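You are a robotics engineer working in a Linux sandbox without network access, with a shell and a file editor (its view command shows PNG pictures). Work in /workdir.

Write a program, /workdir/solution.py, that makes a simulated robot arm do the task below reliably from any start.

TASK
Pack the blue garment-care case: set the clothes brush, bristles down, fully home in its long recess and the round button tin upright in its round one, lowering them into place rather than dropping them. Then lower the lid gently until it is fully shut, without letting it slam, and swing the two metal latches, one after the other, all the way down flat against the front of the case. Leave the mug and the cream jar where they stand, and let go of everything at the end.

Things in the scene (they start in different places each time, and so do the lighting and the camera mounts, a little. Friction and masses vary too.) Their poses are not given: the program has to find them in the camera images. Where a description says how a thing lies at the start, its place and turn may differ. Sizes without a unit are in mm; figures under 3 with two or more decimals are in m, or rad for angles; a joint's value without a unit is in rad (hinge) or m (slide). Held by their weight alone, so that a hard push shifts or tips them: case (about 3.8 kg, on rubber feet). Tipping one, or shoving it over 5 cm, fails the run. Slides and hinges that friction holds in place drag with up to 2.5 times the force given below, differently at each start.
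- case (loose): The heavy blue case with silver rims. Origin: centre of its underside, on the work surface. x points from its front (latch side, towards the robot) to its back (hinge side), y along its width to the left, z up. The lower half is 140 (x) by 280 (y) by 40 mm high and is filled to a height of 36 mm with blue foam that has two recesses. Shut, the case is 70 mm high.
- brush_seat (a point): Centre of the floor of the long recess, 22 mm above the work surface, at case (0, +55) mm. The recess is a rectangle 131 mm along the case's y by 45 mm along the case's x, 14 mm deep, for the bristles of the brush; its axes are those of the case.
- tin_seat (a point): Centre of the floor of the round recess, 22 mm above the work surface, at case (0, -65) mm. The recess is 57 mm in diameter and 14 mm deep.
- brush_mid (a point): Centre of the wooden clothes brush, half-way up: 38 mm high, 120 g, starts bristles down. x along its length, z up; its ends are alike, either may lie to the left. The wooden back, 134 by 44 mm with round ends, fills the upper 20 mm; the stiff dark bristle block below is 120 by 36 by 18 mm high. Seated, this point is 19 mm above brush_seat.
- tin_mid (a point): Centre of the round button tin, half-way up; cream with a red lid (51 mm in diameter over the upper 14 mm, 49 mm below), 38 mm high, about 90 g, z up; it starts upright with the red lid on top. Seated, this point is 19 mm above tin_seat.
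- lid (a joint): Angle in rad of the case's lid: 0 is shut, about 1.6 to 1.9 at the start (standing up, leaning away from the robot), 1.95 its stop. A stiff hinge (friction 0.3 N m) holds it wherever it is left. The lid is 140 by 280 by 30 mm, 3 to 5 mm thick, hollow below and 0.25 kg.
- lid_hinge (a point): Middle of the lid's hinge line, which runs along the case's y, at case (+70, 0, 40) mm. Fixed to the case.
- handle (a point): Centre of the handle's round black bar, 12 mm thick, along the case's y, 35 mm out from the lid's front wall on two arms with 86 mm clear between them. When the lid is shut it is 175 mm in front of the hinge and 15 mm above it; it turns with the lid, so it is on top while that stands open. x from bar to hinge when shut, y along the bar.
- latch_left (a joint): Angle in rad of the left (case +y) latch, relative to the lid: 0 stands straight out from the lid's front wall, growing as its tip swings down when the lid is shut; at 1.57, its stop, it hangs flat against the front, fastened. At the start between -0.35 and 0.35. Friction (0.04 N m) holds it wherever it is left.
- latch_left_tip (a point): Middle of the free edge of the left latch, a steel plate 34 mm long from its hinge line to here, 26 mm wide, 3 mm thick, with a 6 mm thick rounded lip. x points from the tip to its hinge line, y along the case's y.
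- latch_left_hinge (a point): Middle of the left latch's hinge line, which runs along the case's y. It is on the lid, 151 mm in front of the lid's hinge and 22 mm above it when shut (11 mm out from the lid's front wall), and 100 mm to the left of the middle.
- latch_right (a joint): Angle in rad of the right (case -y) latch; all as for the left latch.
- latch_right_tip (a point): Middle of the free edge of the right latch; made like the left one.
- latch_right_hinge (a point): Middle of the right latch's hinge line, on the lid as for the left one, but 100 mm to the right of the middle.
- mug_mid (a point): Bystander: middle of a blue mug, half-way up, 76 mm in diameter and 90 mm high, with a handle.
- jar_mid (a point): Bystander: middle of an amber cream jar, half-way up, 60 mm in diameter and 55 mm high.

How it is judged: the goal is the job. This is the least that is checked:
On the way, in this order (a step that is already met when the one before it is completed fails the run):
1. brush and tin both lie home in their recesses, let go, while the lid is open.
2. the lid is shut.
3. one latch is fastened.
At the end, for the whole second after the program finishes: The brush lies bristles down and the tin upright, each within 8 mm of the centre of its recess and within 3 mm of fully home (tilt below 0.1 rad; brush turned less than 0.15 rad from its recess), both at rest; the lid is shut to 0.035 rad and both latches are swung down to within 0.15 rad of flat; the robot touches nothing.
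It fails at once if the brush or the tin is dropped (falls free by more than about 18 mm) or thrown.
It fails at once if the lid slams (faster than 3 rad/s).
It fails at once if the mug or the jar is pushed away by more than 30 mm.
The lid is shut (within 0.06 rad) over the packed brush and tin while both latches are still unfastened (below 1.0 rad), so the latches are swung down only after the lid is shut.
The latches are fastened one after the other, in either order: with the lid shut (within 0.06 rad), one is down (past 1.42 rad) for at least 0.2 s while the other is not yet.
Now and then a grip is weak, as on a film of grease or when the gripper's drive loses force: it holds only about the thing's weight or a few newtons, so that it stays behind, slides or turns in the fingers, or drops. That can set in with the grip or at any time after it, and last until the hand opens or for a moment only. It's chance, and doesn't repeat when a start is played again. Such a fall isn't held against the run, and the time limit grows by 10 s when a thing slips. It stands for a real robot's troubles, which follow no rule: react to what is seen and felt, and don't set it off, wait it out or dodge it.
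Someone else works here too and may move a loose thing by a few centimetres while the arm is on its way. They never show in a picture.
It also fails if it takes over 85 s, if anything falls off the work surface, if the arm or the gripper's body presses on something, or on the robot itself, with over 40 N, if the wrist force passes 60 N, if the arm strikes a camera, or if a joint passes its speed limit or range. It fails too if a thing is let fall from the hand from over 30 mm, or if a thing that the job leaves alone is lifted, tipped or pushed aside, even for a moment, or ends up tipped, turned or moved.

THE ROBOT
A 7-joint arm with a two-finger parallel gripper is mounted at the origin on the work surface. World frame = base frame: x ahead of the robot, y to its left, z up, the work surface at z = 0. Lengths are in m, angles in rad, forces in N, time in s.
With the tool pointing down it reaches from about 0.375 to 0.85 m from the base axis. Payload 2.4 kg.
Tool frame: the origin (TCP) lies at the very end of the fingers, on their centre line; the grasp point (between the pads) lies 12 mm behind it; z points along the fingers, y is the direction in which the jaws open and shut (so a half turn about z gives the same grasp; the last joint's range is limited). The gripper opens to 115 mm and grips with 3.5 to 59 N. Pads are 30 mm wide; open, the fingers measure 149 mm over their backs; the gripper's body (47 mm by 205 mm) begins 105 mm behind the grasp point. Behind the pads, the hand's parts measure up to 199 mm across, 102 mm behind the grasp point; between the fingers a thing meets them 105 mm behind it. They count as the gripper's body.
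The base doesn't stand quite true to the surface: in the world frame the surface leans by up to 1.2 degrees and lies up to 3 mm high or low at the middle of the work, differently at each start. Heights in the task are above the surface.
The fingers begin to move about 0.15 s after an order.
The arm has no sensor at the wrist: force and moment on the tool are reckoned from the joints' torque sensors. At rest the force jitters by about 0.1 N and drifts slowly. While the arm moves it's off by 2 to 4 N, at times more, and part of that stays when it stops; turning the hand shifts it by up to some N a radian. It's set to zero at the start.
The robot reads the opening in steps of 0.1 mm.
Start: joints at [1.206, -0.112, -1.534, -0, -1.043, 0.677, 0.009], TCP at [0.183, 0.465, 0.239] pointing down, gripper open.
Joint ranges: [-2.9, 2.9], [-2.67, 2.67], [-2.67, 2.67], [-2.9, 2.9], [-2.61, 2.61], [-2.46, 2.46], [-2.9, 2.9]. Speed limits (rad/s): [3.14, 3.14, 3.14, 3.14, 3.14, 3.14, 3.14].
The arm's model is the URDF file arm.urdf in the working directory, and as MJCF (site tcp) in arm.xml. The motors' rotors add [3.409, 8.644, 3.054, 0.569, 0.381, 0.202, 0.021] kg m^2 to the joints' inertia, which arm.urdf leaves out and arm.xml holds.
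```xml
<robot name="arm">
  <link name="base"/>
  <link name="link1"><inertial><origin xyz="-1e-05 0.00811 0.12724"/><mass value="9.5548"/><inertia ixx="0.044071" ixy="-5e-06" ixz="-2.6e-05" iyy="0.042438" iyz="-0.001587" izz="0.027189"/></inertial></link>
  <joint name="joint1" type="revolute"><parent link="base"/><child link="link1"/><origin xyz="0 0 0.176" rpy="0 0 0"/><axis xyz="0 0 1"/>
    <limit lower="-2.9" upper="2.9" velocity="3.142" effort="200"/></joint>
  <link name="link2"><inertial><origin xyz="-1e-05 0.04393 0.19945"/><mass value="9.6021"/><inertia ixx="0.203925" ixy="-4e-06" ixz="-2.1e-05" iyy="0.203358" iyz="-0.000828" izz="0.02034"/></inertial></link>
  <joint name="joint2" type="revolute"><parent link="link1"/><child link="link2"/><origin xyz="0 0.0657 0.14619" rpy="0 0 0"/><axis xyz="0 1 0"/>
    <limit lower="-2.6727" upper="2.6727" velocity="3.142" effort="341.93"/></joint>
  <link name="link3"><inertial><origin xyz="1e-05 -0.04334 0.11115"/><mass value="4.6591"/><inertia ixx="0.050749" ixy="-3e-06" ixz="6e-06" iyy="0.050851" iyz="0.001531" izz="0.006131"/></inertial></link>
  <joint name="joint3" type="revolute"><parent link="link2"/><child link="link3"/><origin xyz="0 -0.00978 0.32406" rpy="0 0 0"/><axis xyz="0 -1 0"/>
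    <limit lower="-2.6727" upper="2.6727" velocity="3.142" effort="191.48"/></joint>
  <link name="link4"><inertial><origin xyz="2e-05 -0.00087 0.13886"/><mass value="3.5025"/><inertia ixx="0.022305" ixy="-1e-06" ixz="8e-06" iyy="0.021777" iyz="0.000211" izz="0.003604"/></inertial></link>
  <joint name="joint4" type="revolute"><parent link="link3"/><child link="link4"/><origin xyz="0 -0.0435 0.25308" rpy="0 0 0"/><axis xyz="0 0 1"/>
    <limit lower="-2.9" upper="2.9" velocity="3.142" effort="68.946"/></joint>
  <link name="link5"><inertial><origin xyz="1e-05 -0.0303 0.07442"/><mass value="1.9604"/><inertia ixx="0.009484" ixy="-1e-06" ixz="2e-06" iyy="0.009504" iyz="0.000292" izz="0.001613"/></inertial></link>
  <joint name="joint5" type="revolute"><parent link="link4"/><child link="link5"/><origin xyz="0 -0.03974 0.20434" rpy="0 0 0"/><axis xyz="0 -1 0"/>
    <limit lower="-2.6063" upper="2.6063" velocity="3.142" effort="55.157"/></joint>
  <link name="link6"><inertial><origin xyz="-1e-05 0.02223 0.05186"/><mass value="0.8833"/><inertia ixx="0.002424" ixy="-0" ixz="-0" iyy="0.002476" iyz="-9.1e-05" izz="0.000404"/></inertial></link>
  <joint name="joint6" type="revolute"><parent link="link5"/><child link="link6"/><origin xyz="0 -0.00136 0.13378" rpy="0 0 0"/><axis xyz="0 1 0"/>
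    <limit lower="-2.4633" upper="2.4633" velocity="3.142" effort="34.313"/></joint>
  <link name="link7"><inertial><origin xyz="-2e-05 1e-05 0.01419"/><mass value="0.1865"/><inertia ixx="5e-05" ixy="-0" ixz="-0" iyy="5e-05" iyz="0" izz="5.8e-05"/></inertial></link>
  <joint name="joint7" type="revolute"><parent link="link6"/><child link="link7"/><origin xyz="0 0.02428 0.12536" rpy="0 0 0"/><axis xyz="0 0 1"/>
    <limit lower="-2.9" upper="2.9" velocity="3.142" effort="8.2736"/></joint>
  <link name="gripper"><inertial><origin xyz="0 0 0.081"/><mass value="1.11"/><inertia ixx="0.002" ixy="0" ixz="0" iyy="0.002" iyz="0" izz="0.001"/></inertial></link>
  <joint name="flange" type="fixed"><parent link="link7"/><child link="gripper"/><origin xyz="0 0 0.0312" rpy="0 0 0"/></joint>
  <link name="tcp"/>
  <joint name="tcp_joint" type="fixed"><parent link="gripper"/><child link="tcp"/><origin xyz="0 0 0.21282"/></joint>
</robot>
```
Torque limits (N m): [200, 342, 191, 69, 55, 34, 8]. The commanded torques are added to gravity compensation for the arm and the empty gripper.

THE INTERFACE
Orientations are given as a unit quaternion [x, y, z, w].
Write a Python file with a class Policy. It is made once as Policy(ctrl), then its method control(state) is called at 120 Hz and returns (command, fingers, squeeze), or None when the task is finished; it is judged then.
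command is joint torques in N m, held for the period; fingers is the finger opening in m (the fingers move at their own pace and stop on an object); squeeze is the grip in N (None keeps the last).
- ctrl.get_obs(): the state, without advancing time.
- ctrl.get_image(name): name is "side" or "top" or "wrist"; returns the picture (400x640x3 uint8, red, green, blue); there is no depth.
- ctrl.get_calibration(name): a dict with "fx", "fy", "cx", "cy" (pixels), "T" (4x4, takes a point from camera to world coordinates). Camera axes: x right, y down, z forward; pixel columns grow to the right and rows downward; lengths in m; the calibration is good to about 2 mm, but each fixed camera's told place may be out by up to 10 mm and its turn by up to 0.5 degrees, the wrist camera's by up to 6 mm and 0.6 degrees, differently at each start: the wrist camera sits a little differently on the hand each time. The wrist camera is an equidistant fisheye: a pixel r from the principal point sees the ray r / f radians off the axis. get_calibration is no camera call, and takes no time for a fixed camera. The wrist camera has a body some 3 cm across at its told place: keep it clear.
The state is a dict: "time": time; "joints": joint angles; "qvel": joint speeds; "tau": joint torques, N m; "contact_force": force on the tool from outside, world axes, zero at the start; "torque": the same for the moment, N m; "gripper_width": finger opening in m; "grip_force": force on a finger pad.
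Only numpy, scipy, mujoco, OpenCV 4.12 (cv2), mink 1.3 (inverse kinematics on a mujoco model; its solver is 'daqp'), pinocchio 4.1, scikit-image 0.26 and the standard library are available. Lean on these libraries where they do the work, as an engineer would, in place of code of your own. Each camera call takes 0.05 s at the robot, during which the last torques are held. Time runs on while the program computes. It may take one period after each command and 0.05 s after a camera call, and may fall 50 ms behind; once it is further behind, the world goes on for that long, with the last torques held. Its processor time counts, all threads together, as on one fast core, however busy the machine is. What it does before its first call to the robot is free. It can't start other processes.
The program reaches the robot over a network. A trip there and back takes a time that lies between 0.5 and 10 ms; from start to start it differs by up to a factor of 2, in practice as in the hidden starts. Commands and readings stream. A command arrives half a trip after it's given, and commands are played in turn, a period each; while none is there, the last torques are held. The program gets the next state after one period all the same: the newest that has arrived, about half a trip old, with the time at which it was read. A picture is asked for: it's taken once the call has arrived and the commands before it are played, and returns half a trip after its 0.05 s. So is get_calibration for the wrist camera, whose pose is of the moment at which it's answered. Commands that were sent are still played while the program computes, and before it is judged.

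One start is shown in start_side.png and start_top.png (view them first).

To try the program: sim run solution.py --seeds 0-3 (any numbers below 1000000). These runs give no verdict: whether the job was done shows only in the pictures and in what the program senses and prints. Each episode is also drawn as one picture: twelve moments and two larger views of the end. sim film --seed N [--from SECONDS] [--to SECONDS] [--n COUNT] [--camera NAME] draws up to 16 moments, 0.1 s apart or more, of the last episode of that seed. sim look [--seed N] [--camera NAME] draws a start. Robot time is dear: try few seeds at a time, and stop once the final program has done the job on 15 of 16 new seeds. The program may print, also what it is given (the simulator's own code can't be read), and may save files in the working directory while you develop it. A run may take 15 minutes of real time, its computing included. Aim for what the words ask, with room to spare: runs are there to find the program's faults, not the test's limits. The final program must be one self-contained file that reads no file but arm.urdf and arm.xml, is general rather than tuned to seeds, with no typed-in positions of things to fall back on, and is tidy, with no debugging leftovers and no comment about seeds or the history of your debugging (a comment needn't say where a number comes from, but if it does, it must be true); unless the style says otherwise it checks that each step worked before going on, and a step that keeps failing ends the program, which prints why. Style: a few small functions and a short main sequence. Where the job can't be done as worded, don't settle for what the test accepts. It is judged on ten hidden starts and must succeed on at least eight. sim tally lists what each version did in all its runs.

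```bash
cd /workdir; ls -la; cat arm.xml; sim --help; nproc
```

View /workdir/start_side.png

View /workdir/start_top.png

```text
total 692
drwxr-xr-x  3 agent agent   4096 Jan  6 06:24 .
drwxr-xr-x 23 root  root    4096 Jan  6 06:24 ..
-rw-r--r--  1 agent agent   3492 Jan  1  1970 arm.urdf
-rw-r--r--  1 agent agent   2429 Jan  1  1970 arm.xml
drwxr-xr-x  2 agent agent   4096 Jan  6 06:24 pics
-rw-r--r--  1 agent agent 324908 Jan  1  1970 start_side.png
-rw-r--r--  1 agent agent 358147 Jan  1  1970 start_top.png
<mujoco model="arm">
  <compiler angle="radian" eulerseq="XYZ"/>
  <worldbody>
    <body name="link1" pos="0 0 0.176" euler="0 0 0">
      <joint name="joint1" axis="0 0 1" range="-2.9 2.9" armature="3.41"/>
      <inertial pos="-1e-05 0.00811 0.12724" mass="9.5548" fullinertia="0.044071 0.042438 0.027189 -5e-06 -2.6e-05 -0.001587"/>
      <body name="link2" pos="0 0.0657 0.14619" euler="0 0 0">
        <joint name="joint2" axis="0 1 0" range="-2.6727 2.6727" armature="8.64"/>
        <inertial pos="-1e-05 0.04393 0.19945" mass="9.6021" fullinertia="0.203925 0.203358 0.02034 -4e-06 -2.1e-05 -0.000828"/>
        <body name="link3" pos="0 -0.00978 0.32406" euler="0 0 0">
          <joint name="joint3" axis="0 -1 0" range="-2.6727 2.6727" armature="3.05"/>
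          <inertial pos="1e-05 -0.04334 0.11115" mass="4.6591" fullinertia="0.050749 0.050851 0.006131 -3e-06 6e-06 0.001531"/>
          <body name="link4" pos="0 -0.0435 0.25308" euler="0 0 0">
            <joint name="joint4" axis="0 0 1" range="-2.9 2.9" armature="0.569"/>
            <inertial pos="2e-05 -0.00087 0.13886" mass="3.5025" fullinertia="0.022305 0.021777 0.003604 -1e-06 8e-06 0.000211"/>
            <body name="link5" pos="0 -0.03974 0.20434" euler="0 0 0">
              <joint name="joint5" axis="0 -1 0" range="-2.6063 2.6063" armature="0.381"/>
              <inertial pos="1e-05 -0.0303 0.07442" mass="1.9604" fullinertia="0.009484 0.009504 0.001613 -1e-06 2e-06 0.000292"/>
              <body name="link6" pos="0 -0.00136 0.13378" euler="0 0 0">
                <joint name="joint6" axis="0 1 0" range="-2.4633 2.4633" armature="0.202"/>
                <inertial pos="-1e-05 0.02223 0.05186" mass="0.8833" fullinertia="0.002424 0.002476 0.000404 -0 -0 -9.1e-05"/>
                <body name="link7" pos="0 0.02428 0.12536" euler="0 0 0">
                  <joint name="joint7" axis="0 0 1" range="-2.9 2.9" armature="0.0206"/>
                  <inertial pos="-2e-05 1e-05 0.01419" mass="0.1865" fullinertia="5e-05 5e-05 5.8e-05 -0 -0 0"/>
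                  <body name="gripper" pos="0 0 0.0312" euler="0 0 0">
                    <inertial pos="0 0 0.081" mass="1.11" diaginertia="0.002 0.002 0.001"/>
                    <site name="tcp" pos="0 0 0.21282"/>
                  </body>
                </body>
              </body>
            </body>
          </body>
        </body>
      </body>
    </body>
  </worldbody>
</mujoco>usage: sim [-h] {run,look,film,tally} ...

positional arguments:
  {run,look,film,tally}

options:
  -h, --help            show this help message and exit
4
```

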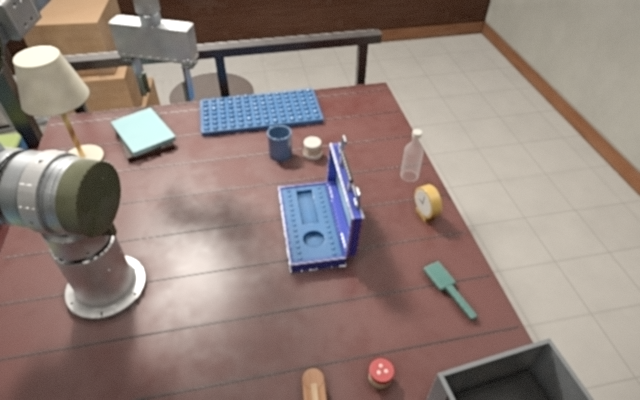

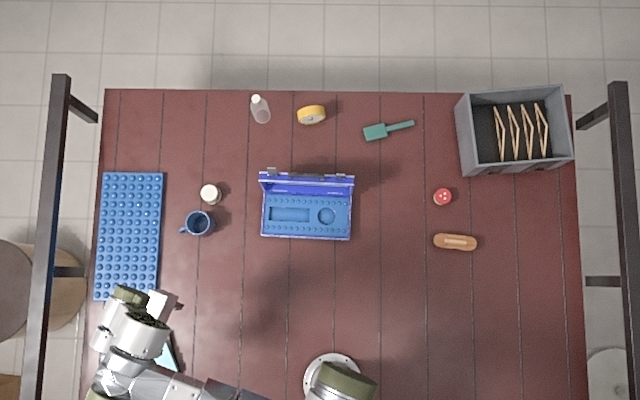

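```bash
cd /workdir; for c in run look film tally; do sim $c -h; done; ls pics; for s in 1 2 3 4 5 6; do sim look --seed $s; done; ls pics; python -V
```

```text
usage: sim run [-h] [--seeds SEEDS] [--film] program

positional arguments:
  program

options:
  -h, --help     show this help message and exit
  --seeds SEEDS
  --film
usage: sim look [-h] [--seed SEED] [--camera CAMERA]

options:
  -h, --help       show this help message and exit
  --seed SEED
  --camera CAMERA
usage: sim film [-h] [--seed SEED] [--from START] [--to STOP] [--n N]
                [--camera CAMERA]

options:
  -h, --help       show this help message and exit
  --seed SEED
  --from START
  --to STOP
  --n N
  --camera CAMERA
usage: sim tally [-h] [program]

positional arguments:
  program

options:
  -h, --help  show this help message and exit
picture: /workdir/pics/look_1.png
picture: /workdir/pics/look_2.png
picture: /workdir/pics/look_3.png
picture: /workdir/pics/look_4.png
picture: /workdir/pics/look_5.png
picture: /workdir/pics/look_6.png
look_1.png
look_2.png
look_3.png
look_4.png
look_5.png
look_6.png
Python 3.13.15
```

```bash
cd /workdir; python -c "
import cv2,numpy as np
ims=[cv2.imread(f'pics/look_{i}.png') for i in range(1,7)]
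print(ims[0].shape)
cv2.imwrite('m.png',np.vstack([np.hstack(ims[i:i+2]) for i in (0,2,4)]))"
```

View /workdir/m.png

```text
(400, 640, 3)
```

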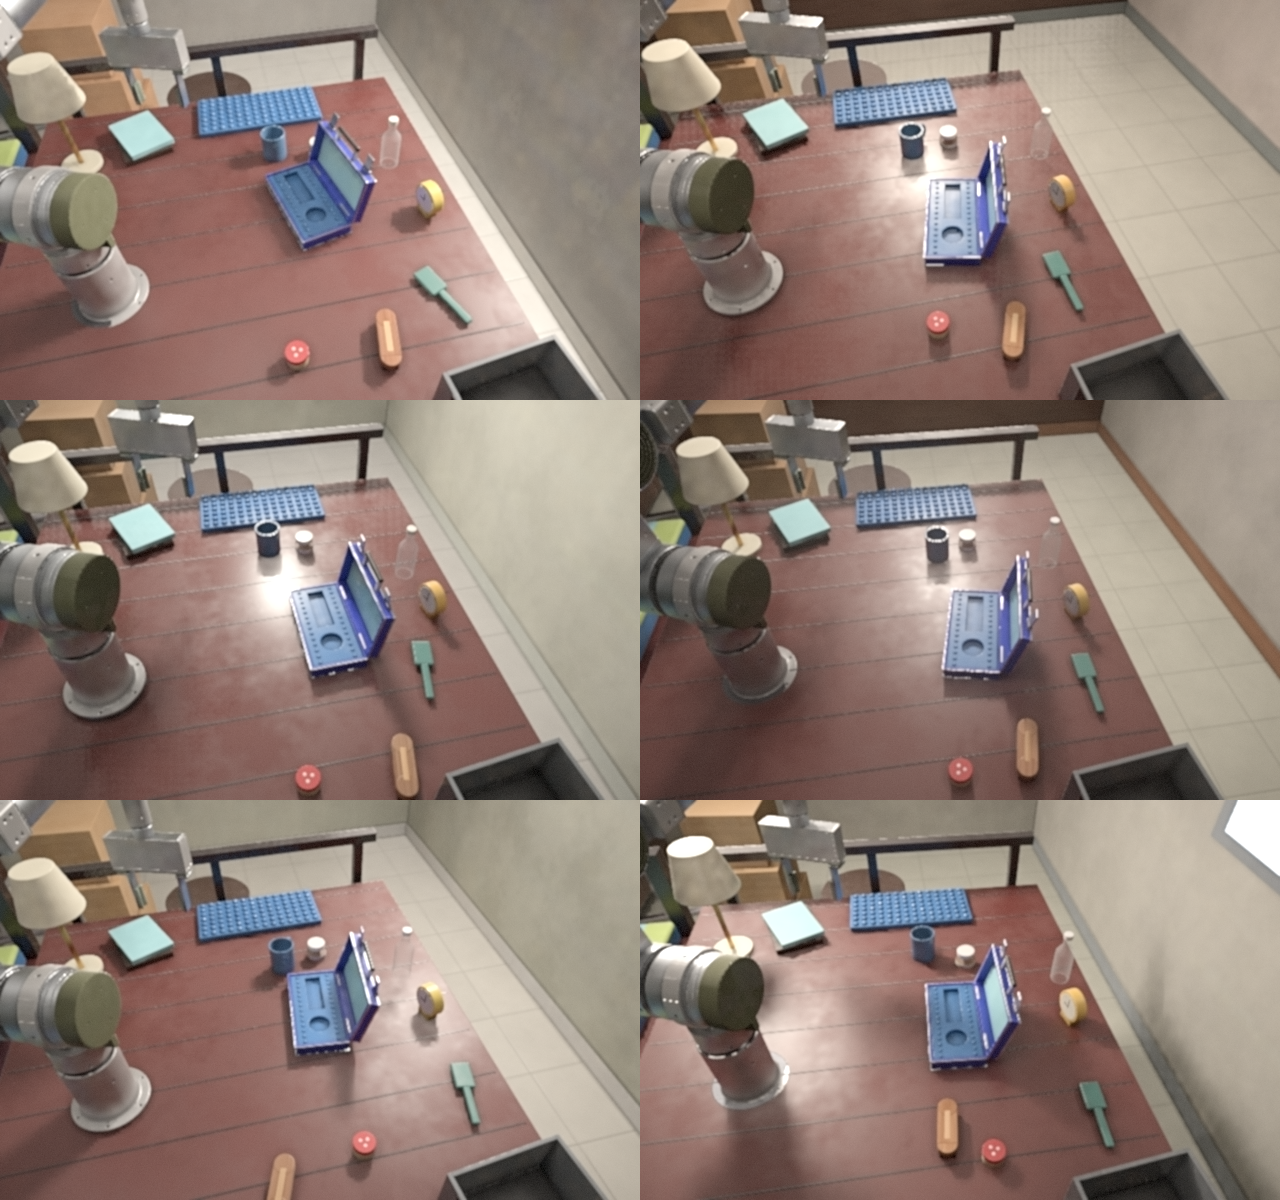

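```bash
cd /workdir; for s in 1 2 3 4 5 6; do sim look --seed $s --camera top; cp pics/look_$s*.png /tmp/ ; done; ls pics; python -c "
import cv2,numpy as np,glob
ims=[cv2.imread(sorted(glob.glob(f'pics/look_{i}*.png'))[-1]) for i in range(1,7)]
cv2.imwrite('m.png',np.vstack([np.hstack(ims[i:i+2]) for i in (0,2,4)]))"; sim look --seed 1 --camera wrist
```

View /workdir/m.png

```text
picture: /workdir/pics/look_7.png
picture: /workdir/pics/look_8.png
picture: /workdir/pics/look_9.png
picture: /workdir/pics/look_10.png
picture: /workdir/pics/look_11.png
picture: /workdir/pics/look_12.png
look_1.png
look_10.png
look_11.png
look_12.png
look_2.png
look_3.png
look_4.png
look_5.png
look_6.png
look_7.png
look_8.png
look_9.png
picture: /workdir/pics/look_13.png
```

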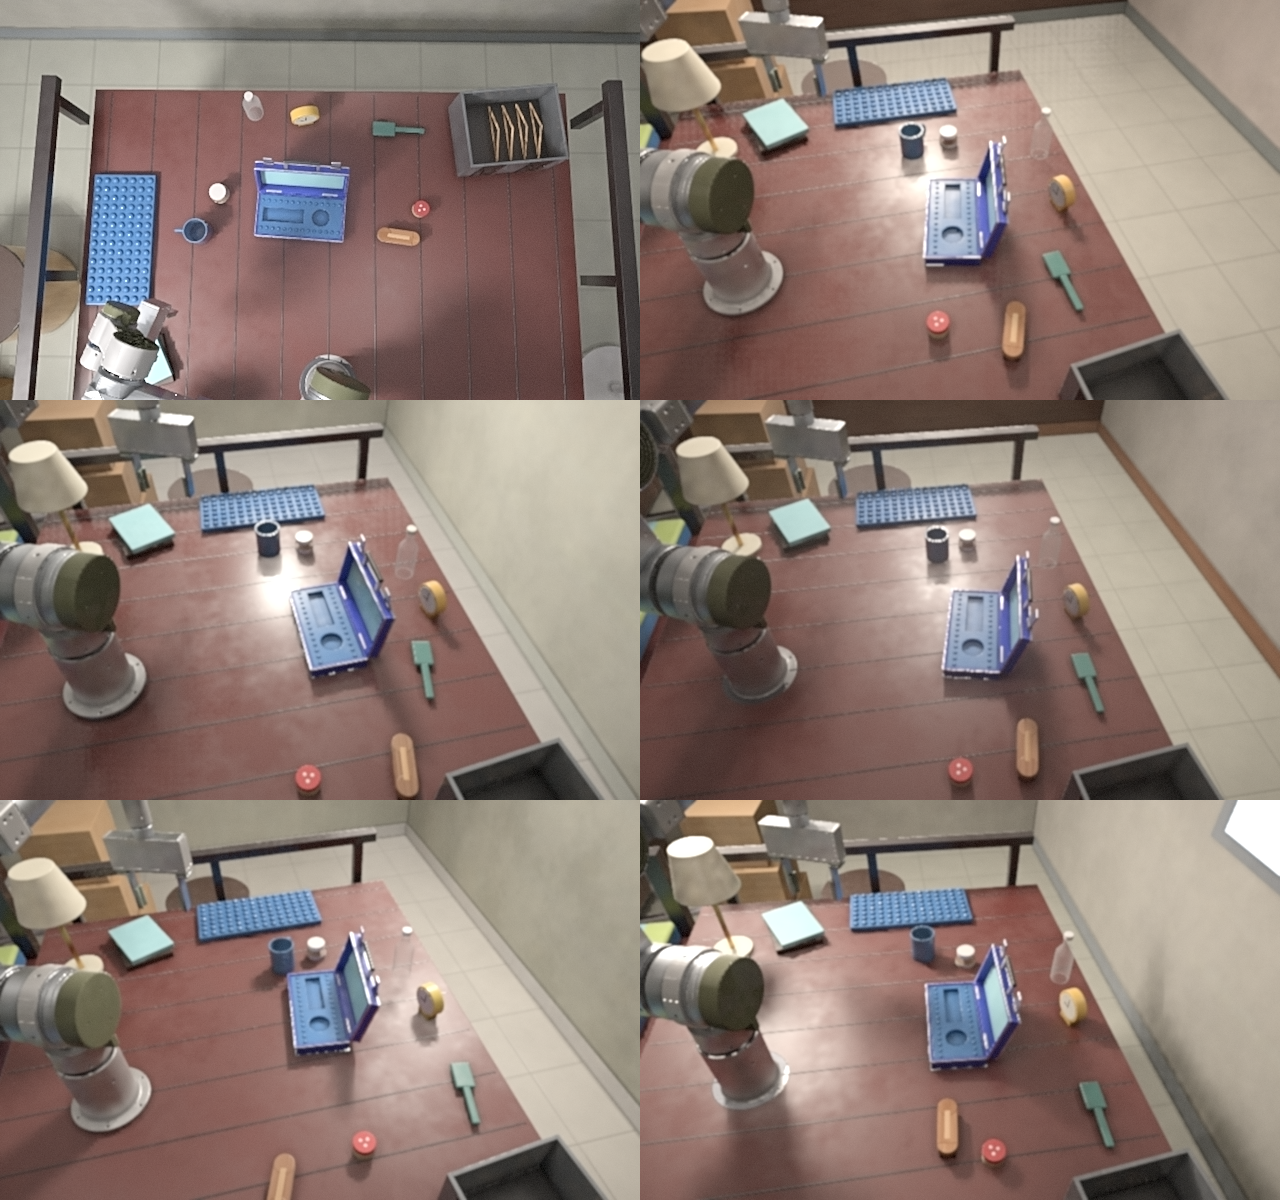

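```bash
cd /workdir; python -c "
import cv2,numpy as np,glob
ims=[cv2.imread(f'pics/look_{i}.png') for i in [7,8,9,10,11,13]]
cv2.imwrite('m.png',np.vstack([np.hstack(ims[i:i+2]) for i in (0,2,4)]))"
```

View /workdir/m.png

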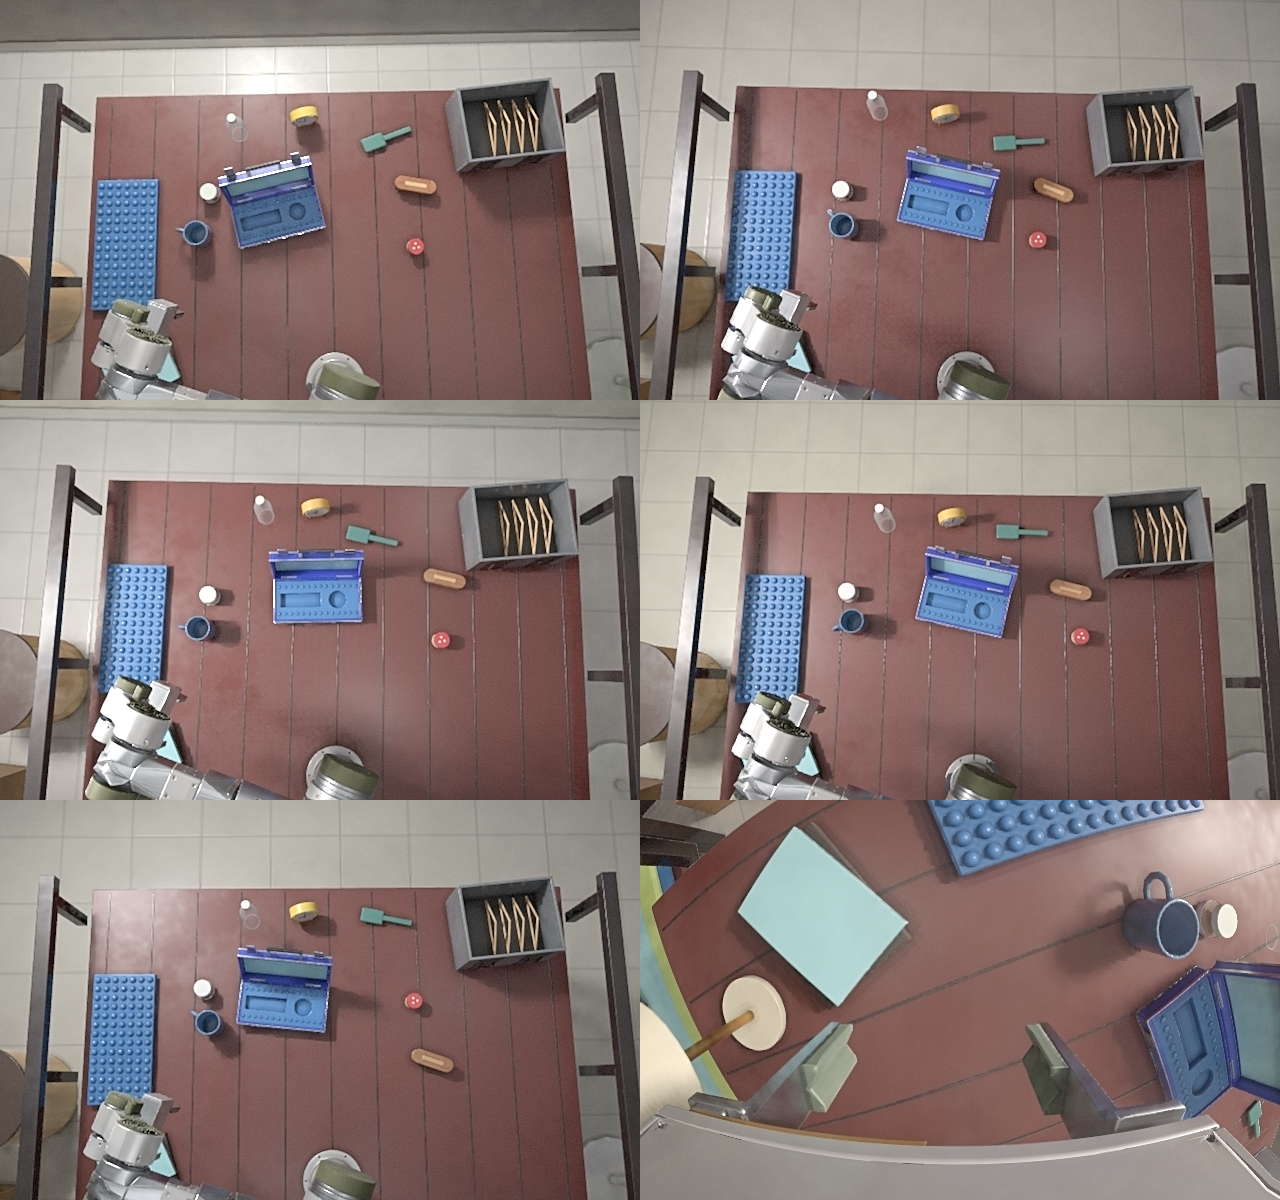

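```bash
cd /workdir; mkdir -p dev data; cat > dev/p0.py <<'E'
import numpy as np, mujoco, pickle, time
np.set_printoptions(precision=4,suppress=True,linewidth=150)
class Policy:
    def __init__(s,ctrl):
        s.c=ctrl; s.n=0
        m=mujoco.MjModel.from_xml_path('arm.xml'); d=mujoco.MjData(m)
        o=ctrl.get_obs(); print(o)
        d.qpos[:]=o['joints']; mujoco.mj_forward(m,d)
        T=np.eye(4); T[:3,:3]=d.site_xmat[0].reshape(3,3); T[:3,3]=d.site_xpos[0]; print(T)
        D={}
        for n in ['top','side','wrist']:
            k=ctrl.get_calibration(n); print(n,k); D[n]=(ctrl.get_image(n),k)
        print(np.linalg.inv(T)@np.array(k['T']))
        pickle.dump(D,open(f'data/start_{time.time():.3f}.pkl','wb'))
    def control(s,st):
        s.n+=1
        if s.n%10==0: print(st)
        if s.n>20: return None
        return np.zeros(7),0.115,20
E
sim run dev/p0.py --seeds 0-1; ls data
```

```text
seed 0: ran (1.62 s)
  peaks (forces smoothed over 0.04 s; joint_speed as a share of its limit): {'wrist_N': 1.78, 'joint_speed': 0.03}
  printed:
    {'time': 0.0, 'joints': array([ 1.2058, -0.1062, -1.5456,  0.0016, -1.0454,  0.6769,  0.0088]), 'qvel': array([-0.0033, -0.0014, -0.0027, -0.0001,  0.0016,  0.0051,  0.0005]), 'tau': array([ -0.0516, -33.2118,  40.4818,  -1.763 ,   2.4555,   0.1038,   0.0062]), 'contact_force': array([0., 0., 0.]), 'torque': array([-0.0043, -0.0028, -0.0064]), 'grip_force': 0.0, 'gripper_width': 0.115345}
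    [[-0.3649 -0.931  -0.0087  0.1795]
     [-0.9308  0.365  -0.0183  0.4596]
     [ 0.0202  0.0014 -0.9998  0.229 ]
     [ 0.      0.      0.      1.    ]]
    top {'fx': 501.1545478803652, 'fy': 501.1545478803652, 'cx': 317.9999946628439, 'cy': 201.97334311343488, 'T': array([[-0.0102, -0.9884,  0.1513,  0.3266],
           [-0.9999,  0.0116,  0.0088,  0.022 ],
           [-0.0105, -0.1512, -0.9884,  1.6229],
           [ 0.    ,  0.    ,  0.    ,  1.    ]])}
    side {'fx': 465.13649893936457, 'fy': 465.13649893936457, 'cx': 321.80118240315295, 'cy': 199.91481979276506, 'T': array([[ 0.9815, -0.1349,  0.1362,  0.3947],
           [-0.1917, -0.6892,  0.6987, -0.7575],
           [-0.0003, -0.7119, -0.7023,  0.9472],
           [ 0.    ,  0.    ,  0.    ,  1.    ]])}
    wrist {'fx': 316.5226398004897, 'fy': 316.5226398004897, 'cx': 317.7918083325105, 'cy': 195.84949676916105, 'T': array([[ 0.9309, -0.3498, -0.1047,  0.2197],
           [-0.3652, -0.8929, -0.2634,  0.5361],
           [-0.0013,  0.2834, -0.959 ,  0.4221],
           [ 0.    ,  0.    ,  0.    ,  1.    ]])}
    [[ 0.0002  0.9645  0.264  -0.082 ]
     [-1.      0.0002  0.     -0.0092]
     [-0.0001 -0.264   0.9645 -0.1947]
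     [ 0.      0.      0.      1.    ]]
    {'time': 0.225, 'joints': array([ 1.2058, -0.1065, -1.5452,  0.0015, -1.0452,  0.6768,  0.0088]), 'qvel': array([-0.0002, -0.0008,  0.0013,  0.0017, -0.0006, -0.0009,  0.0002]), 'tau': array([ -0.2028, -33.9829,  39.8477,  -1.9625,   2.8785,  -0.1689,  -0.0421]), 'contact_force': array([-0.4189, -0.3854,  0.1578]), 'torque': array([-0.0836,  0.1088, -0.0441]), 'grip_force': 0.0, 'gripper_width': 0.115345}
    {'time': 0.3083, 'joints': array([ 1.2058, -0.1066, -1.545 ,  0.0015, -1.0451,  0.6768,  0.0088]), 'qvel': array([-0.0015,  0.0013,  0.0025,  0.0014,  0.0005,  0.0024, -0.0001]), 'tau': array([ -0.1865, -33.9662,  39.9325,  -1.9437,   3.0222,  -0.2723,  -0.0548]), 'contact_force': array([-0.5875, -0.7483,  0.3317]), 'torque': array([-0.1201,  0.1367, -0.0677]), 'grip_force': 0.0, 'gripper_width': 0.11523}
seed 1: ran (1.62 s)
  peaks (forces smoothed over 0.04 s; joint_speed as a share of its limit): {'wrist_N': 1.76, 'joint_speed': 0.02}
  printed:
    {'time': 0.0, 'joints': array([ 1.2059, -0.1063, -1.5456,  0.0016, -1.0455,  0.677 ,  0.0088]), 'qvel': array([-0.0028, -0.0002,  0.0036,  0.0028,  0.002 ,  0.0026,  0.0015]), 'tau': array([ -0.5956, -32.2275,  40.4614,  -1.8251,   2.5679,   0.0507,   0.006 ]), 'contact_force': array([0., 0., 0.]), 'torque': array([ 0.0063, -0.0145,  0.0043]), 'grip_force': 0.0, 'gripper_width': 0.115345}
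    [[-0.3647 -0.9311 -0.0087  0.1794]
     [-0.9309  0.3648 -0.0183  0.4595]
     [ 0.0202  0.0014 -0.9998  0.2291]
     [ 0.      0.      0.      1.    ]]
    top {'fx': 501.1545478803652, 'fy': 501.1545478803652, 'cx': 317.9999946628439, 'cy': 201.97334311343488, 'T': array([[-0.0199, -0.9897,  0.1421,  0.3308],
           [-0.9998,  0.0206,  0.0032,  0.0539],
           [-0.0061, -0.142 , -0.9899,  1.6418],
           [ 0.    ,  0.    ,  0.    ,  1.    ]])}
    side {'fx': 465.13649893936457, 'fy': 465.13649893936457, 'cx': 321.80118240315295, 'cy': 199.91481979276506, 'T': array([[ 0.9753, -0.1827,  0.1241,  0.4101],
           [-0.2177, -0.6998,  0.6803, -0.7319],
           [-0.0374, -0.6905, -0.7223,  0.9713],
           [ 0.    ,  0.    ,  0.    ,  1.    ]])}
    wrist {'fx': 316.5226398004897, 'fy': 316.5226398004897, 'cx': 317.7918083325105, 'cy': 195.84949676916105, 'T': array([[ 0.931 , -0.3497, -0.1047,  0.2195],
           [-0.365 , -0.893 , -0.2634,  0.5361],
           [-0.0014,  0.2834, -0.959 ,  0.4221],
           [ 0.    ,  0.    ,  0.    ,  1.    ]])}
    [[ 0.0002  0.9645  0.264  -0.082 ]
     [-1.      0.0002  0.     -0.0092]
     [-0.     -0.264   0.9645 -0.1947]
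     [ 0.      0.      0.      1.    ]]
    {'time': 0.225, 'joints': array([ 1.2059, -0.1067, -1.5452,  0.0015, -1.0453,  0.6769,  0.0088]), 'qvel': array([-0.0002, -0.0015, -0.0004,  0.0004, -0.0006,  0.0004,  0.0004]), 'tau': array([ -0.8272, -32.8093,  39.3641,  -1.9837,   2.5851,   0.0582,  -0.0435]), 'contact_force': array([-0.4   ,  0.3761,  0.4415]), 'torque': array([ 0.0324,  0.0094, -0.0504]), 'grip_force': 0.0, 'gripper_width': 0.115345}
    {'time': 0.3083, 'joints': array([ 1.206 , -0.1068, -1.545 ,  0.0015, -1.0452,  0.6769,  0.0088]), 'qvel': array([ 0.0007, -0.001 , -0.0005, -0.0002,  0.0019,  0.    ,  0.0012]), 'tau': array([ -0.8832, -32.8326,  39.2292,  -2.0494,   2.4343,   0.1516,  -0.0724]), 'contact_force': array([-0.3288,  1.1686,  0.6678]), 'torque': array([ 0.0429,  0.0142, -0.0934]), 'grip_force': 0.0, 'gripper_width': 0.11523}
seed 0 drawn, picture: /workdir/pics/film_2_0.png
seed 1 drawn, picture: /workdir/pics/film_2_1.png
2 run
start_1799216806.155.pkl
start_1799216806.657.pkl
```

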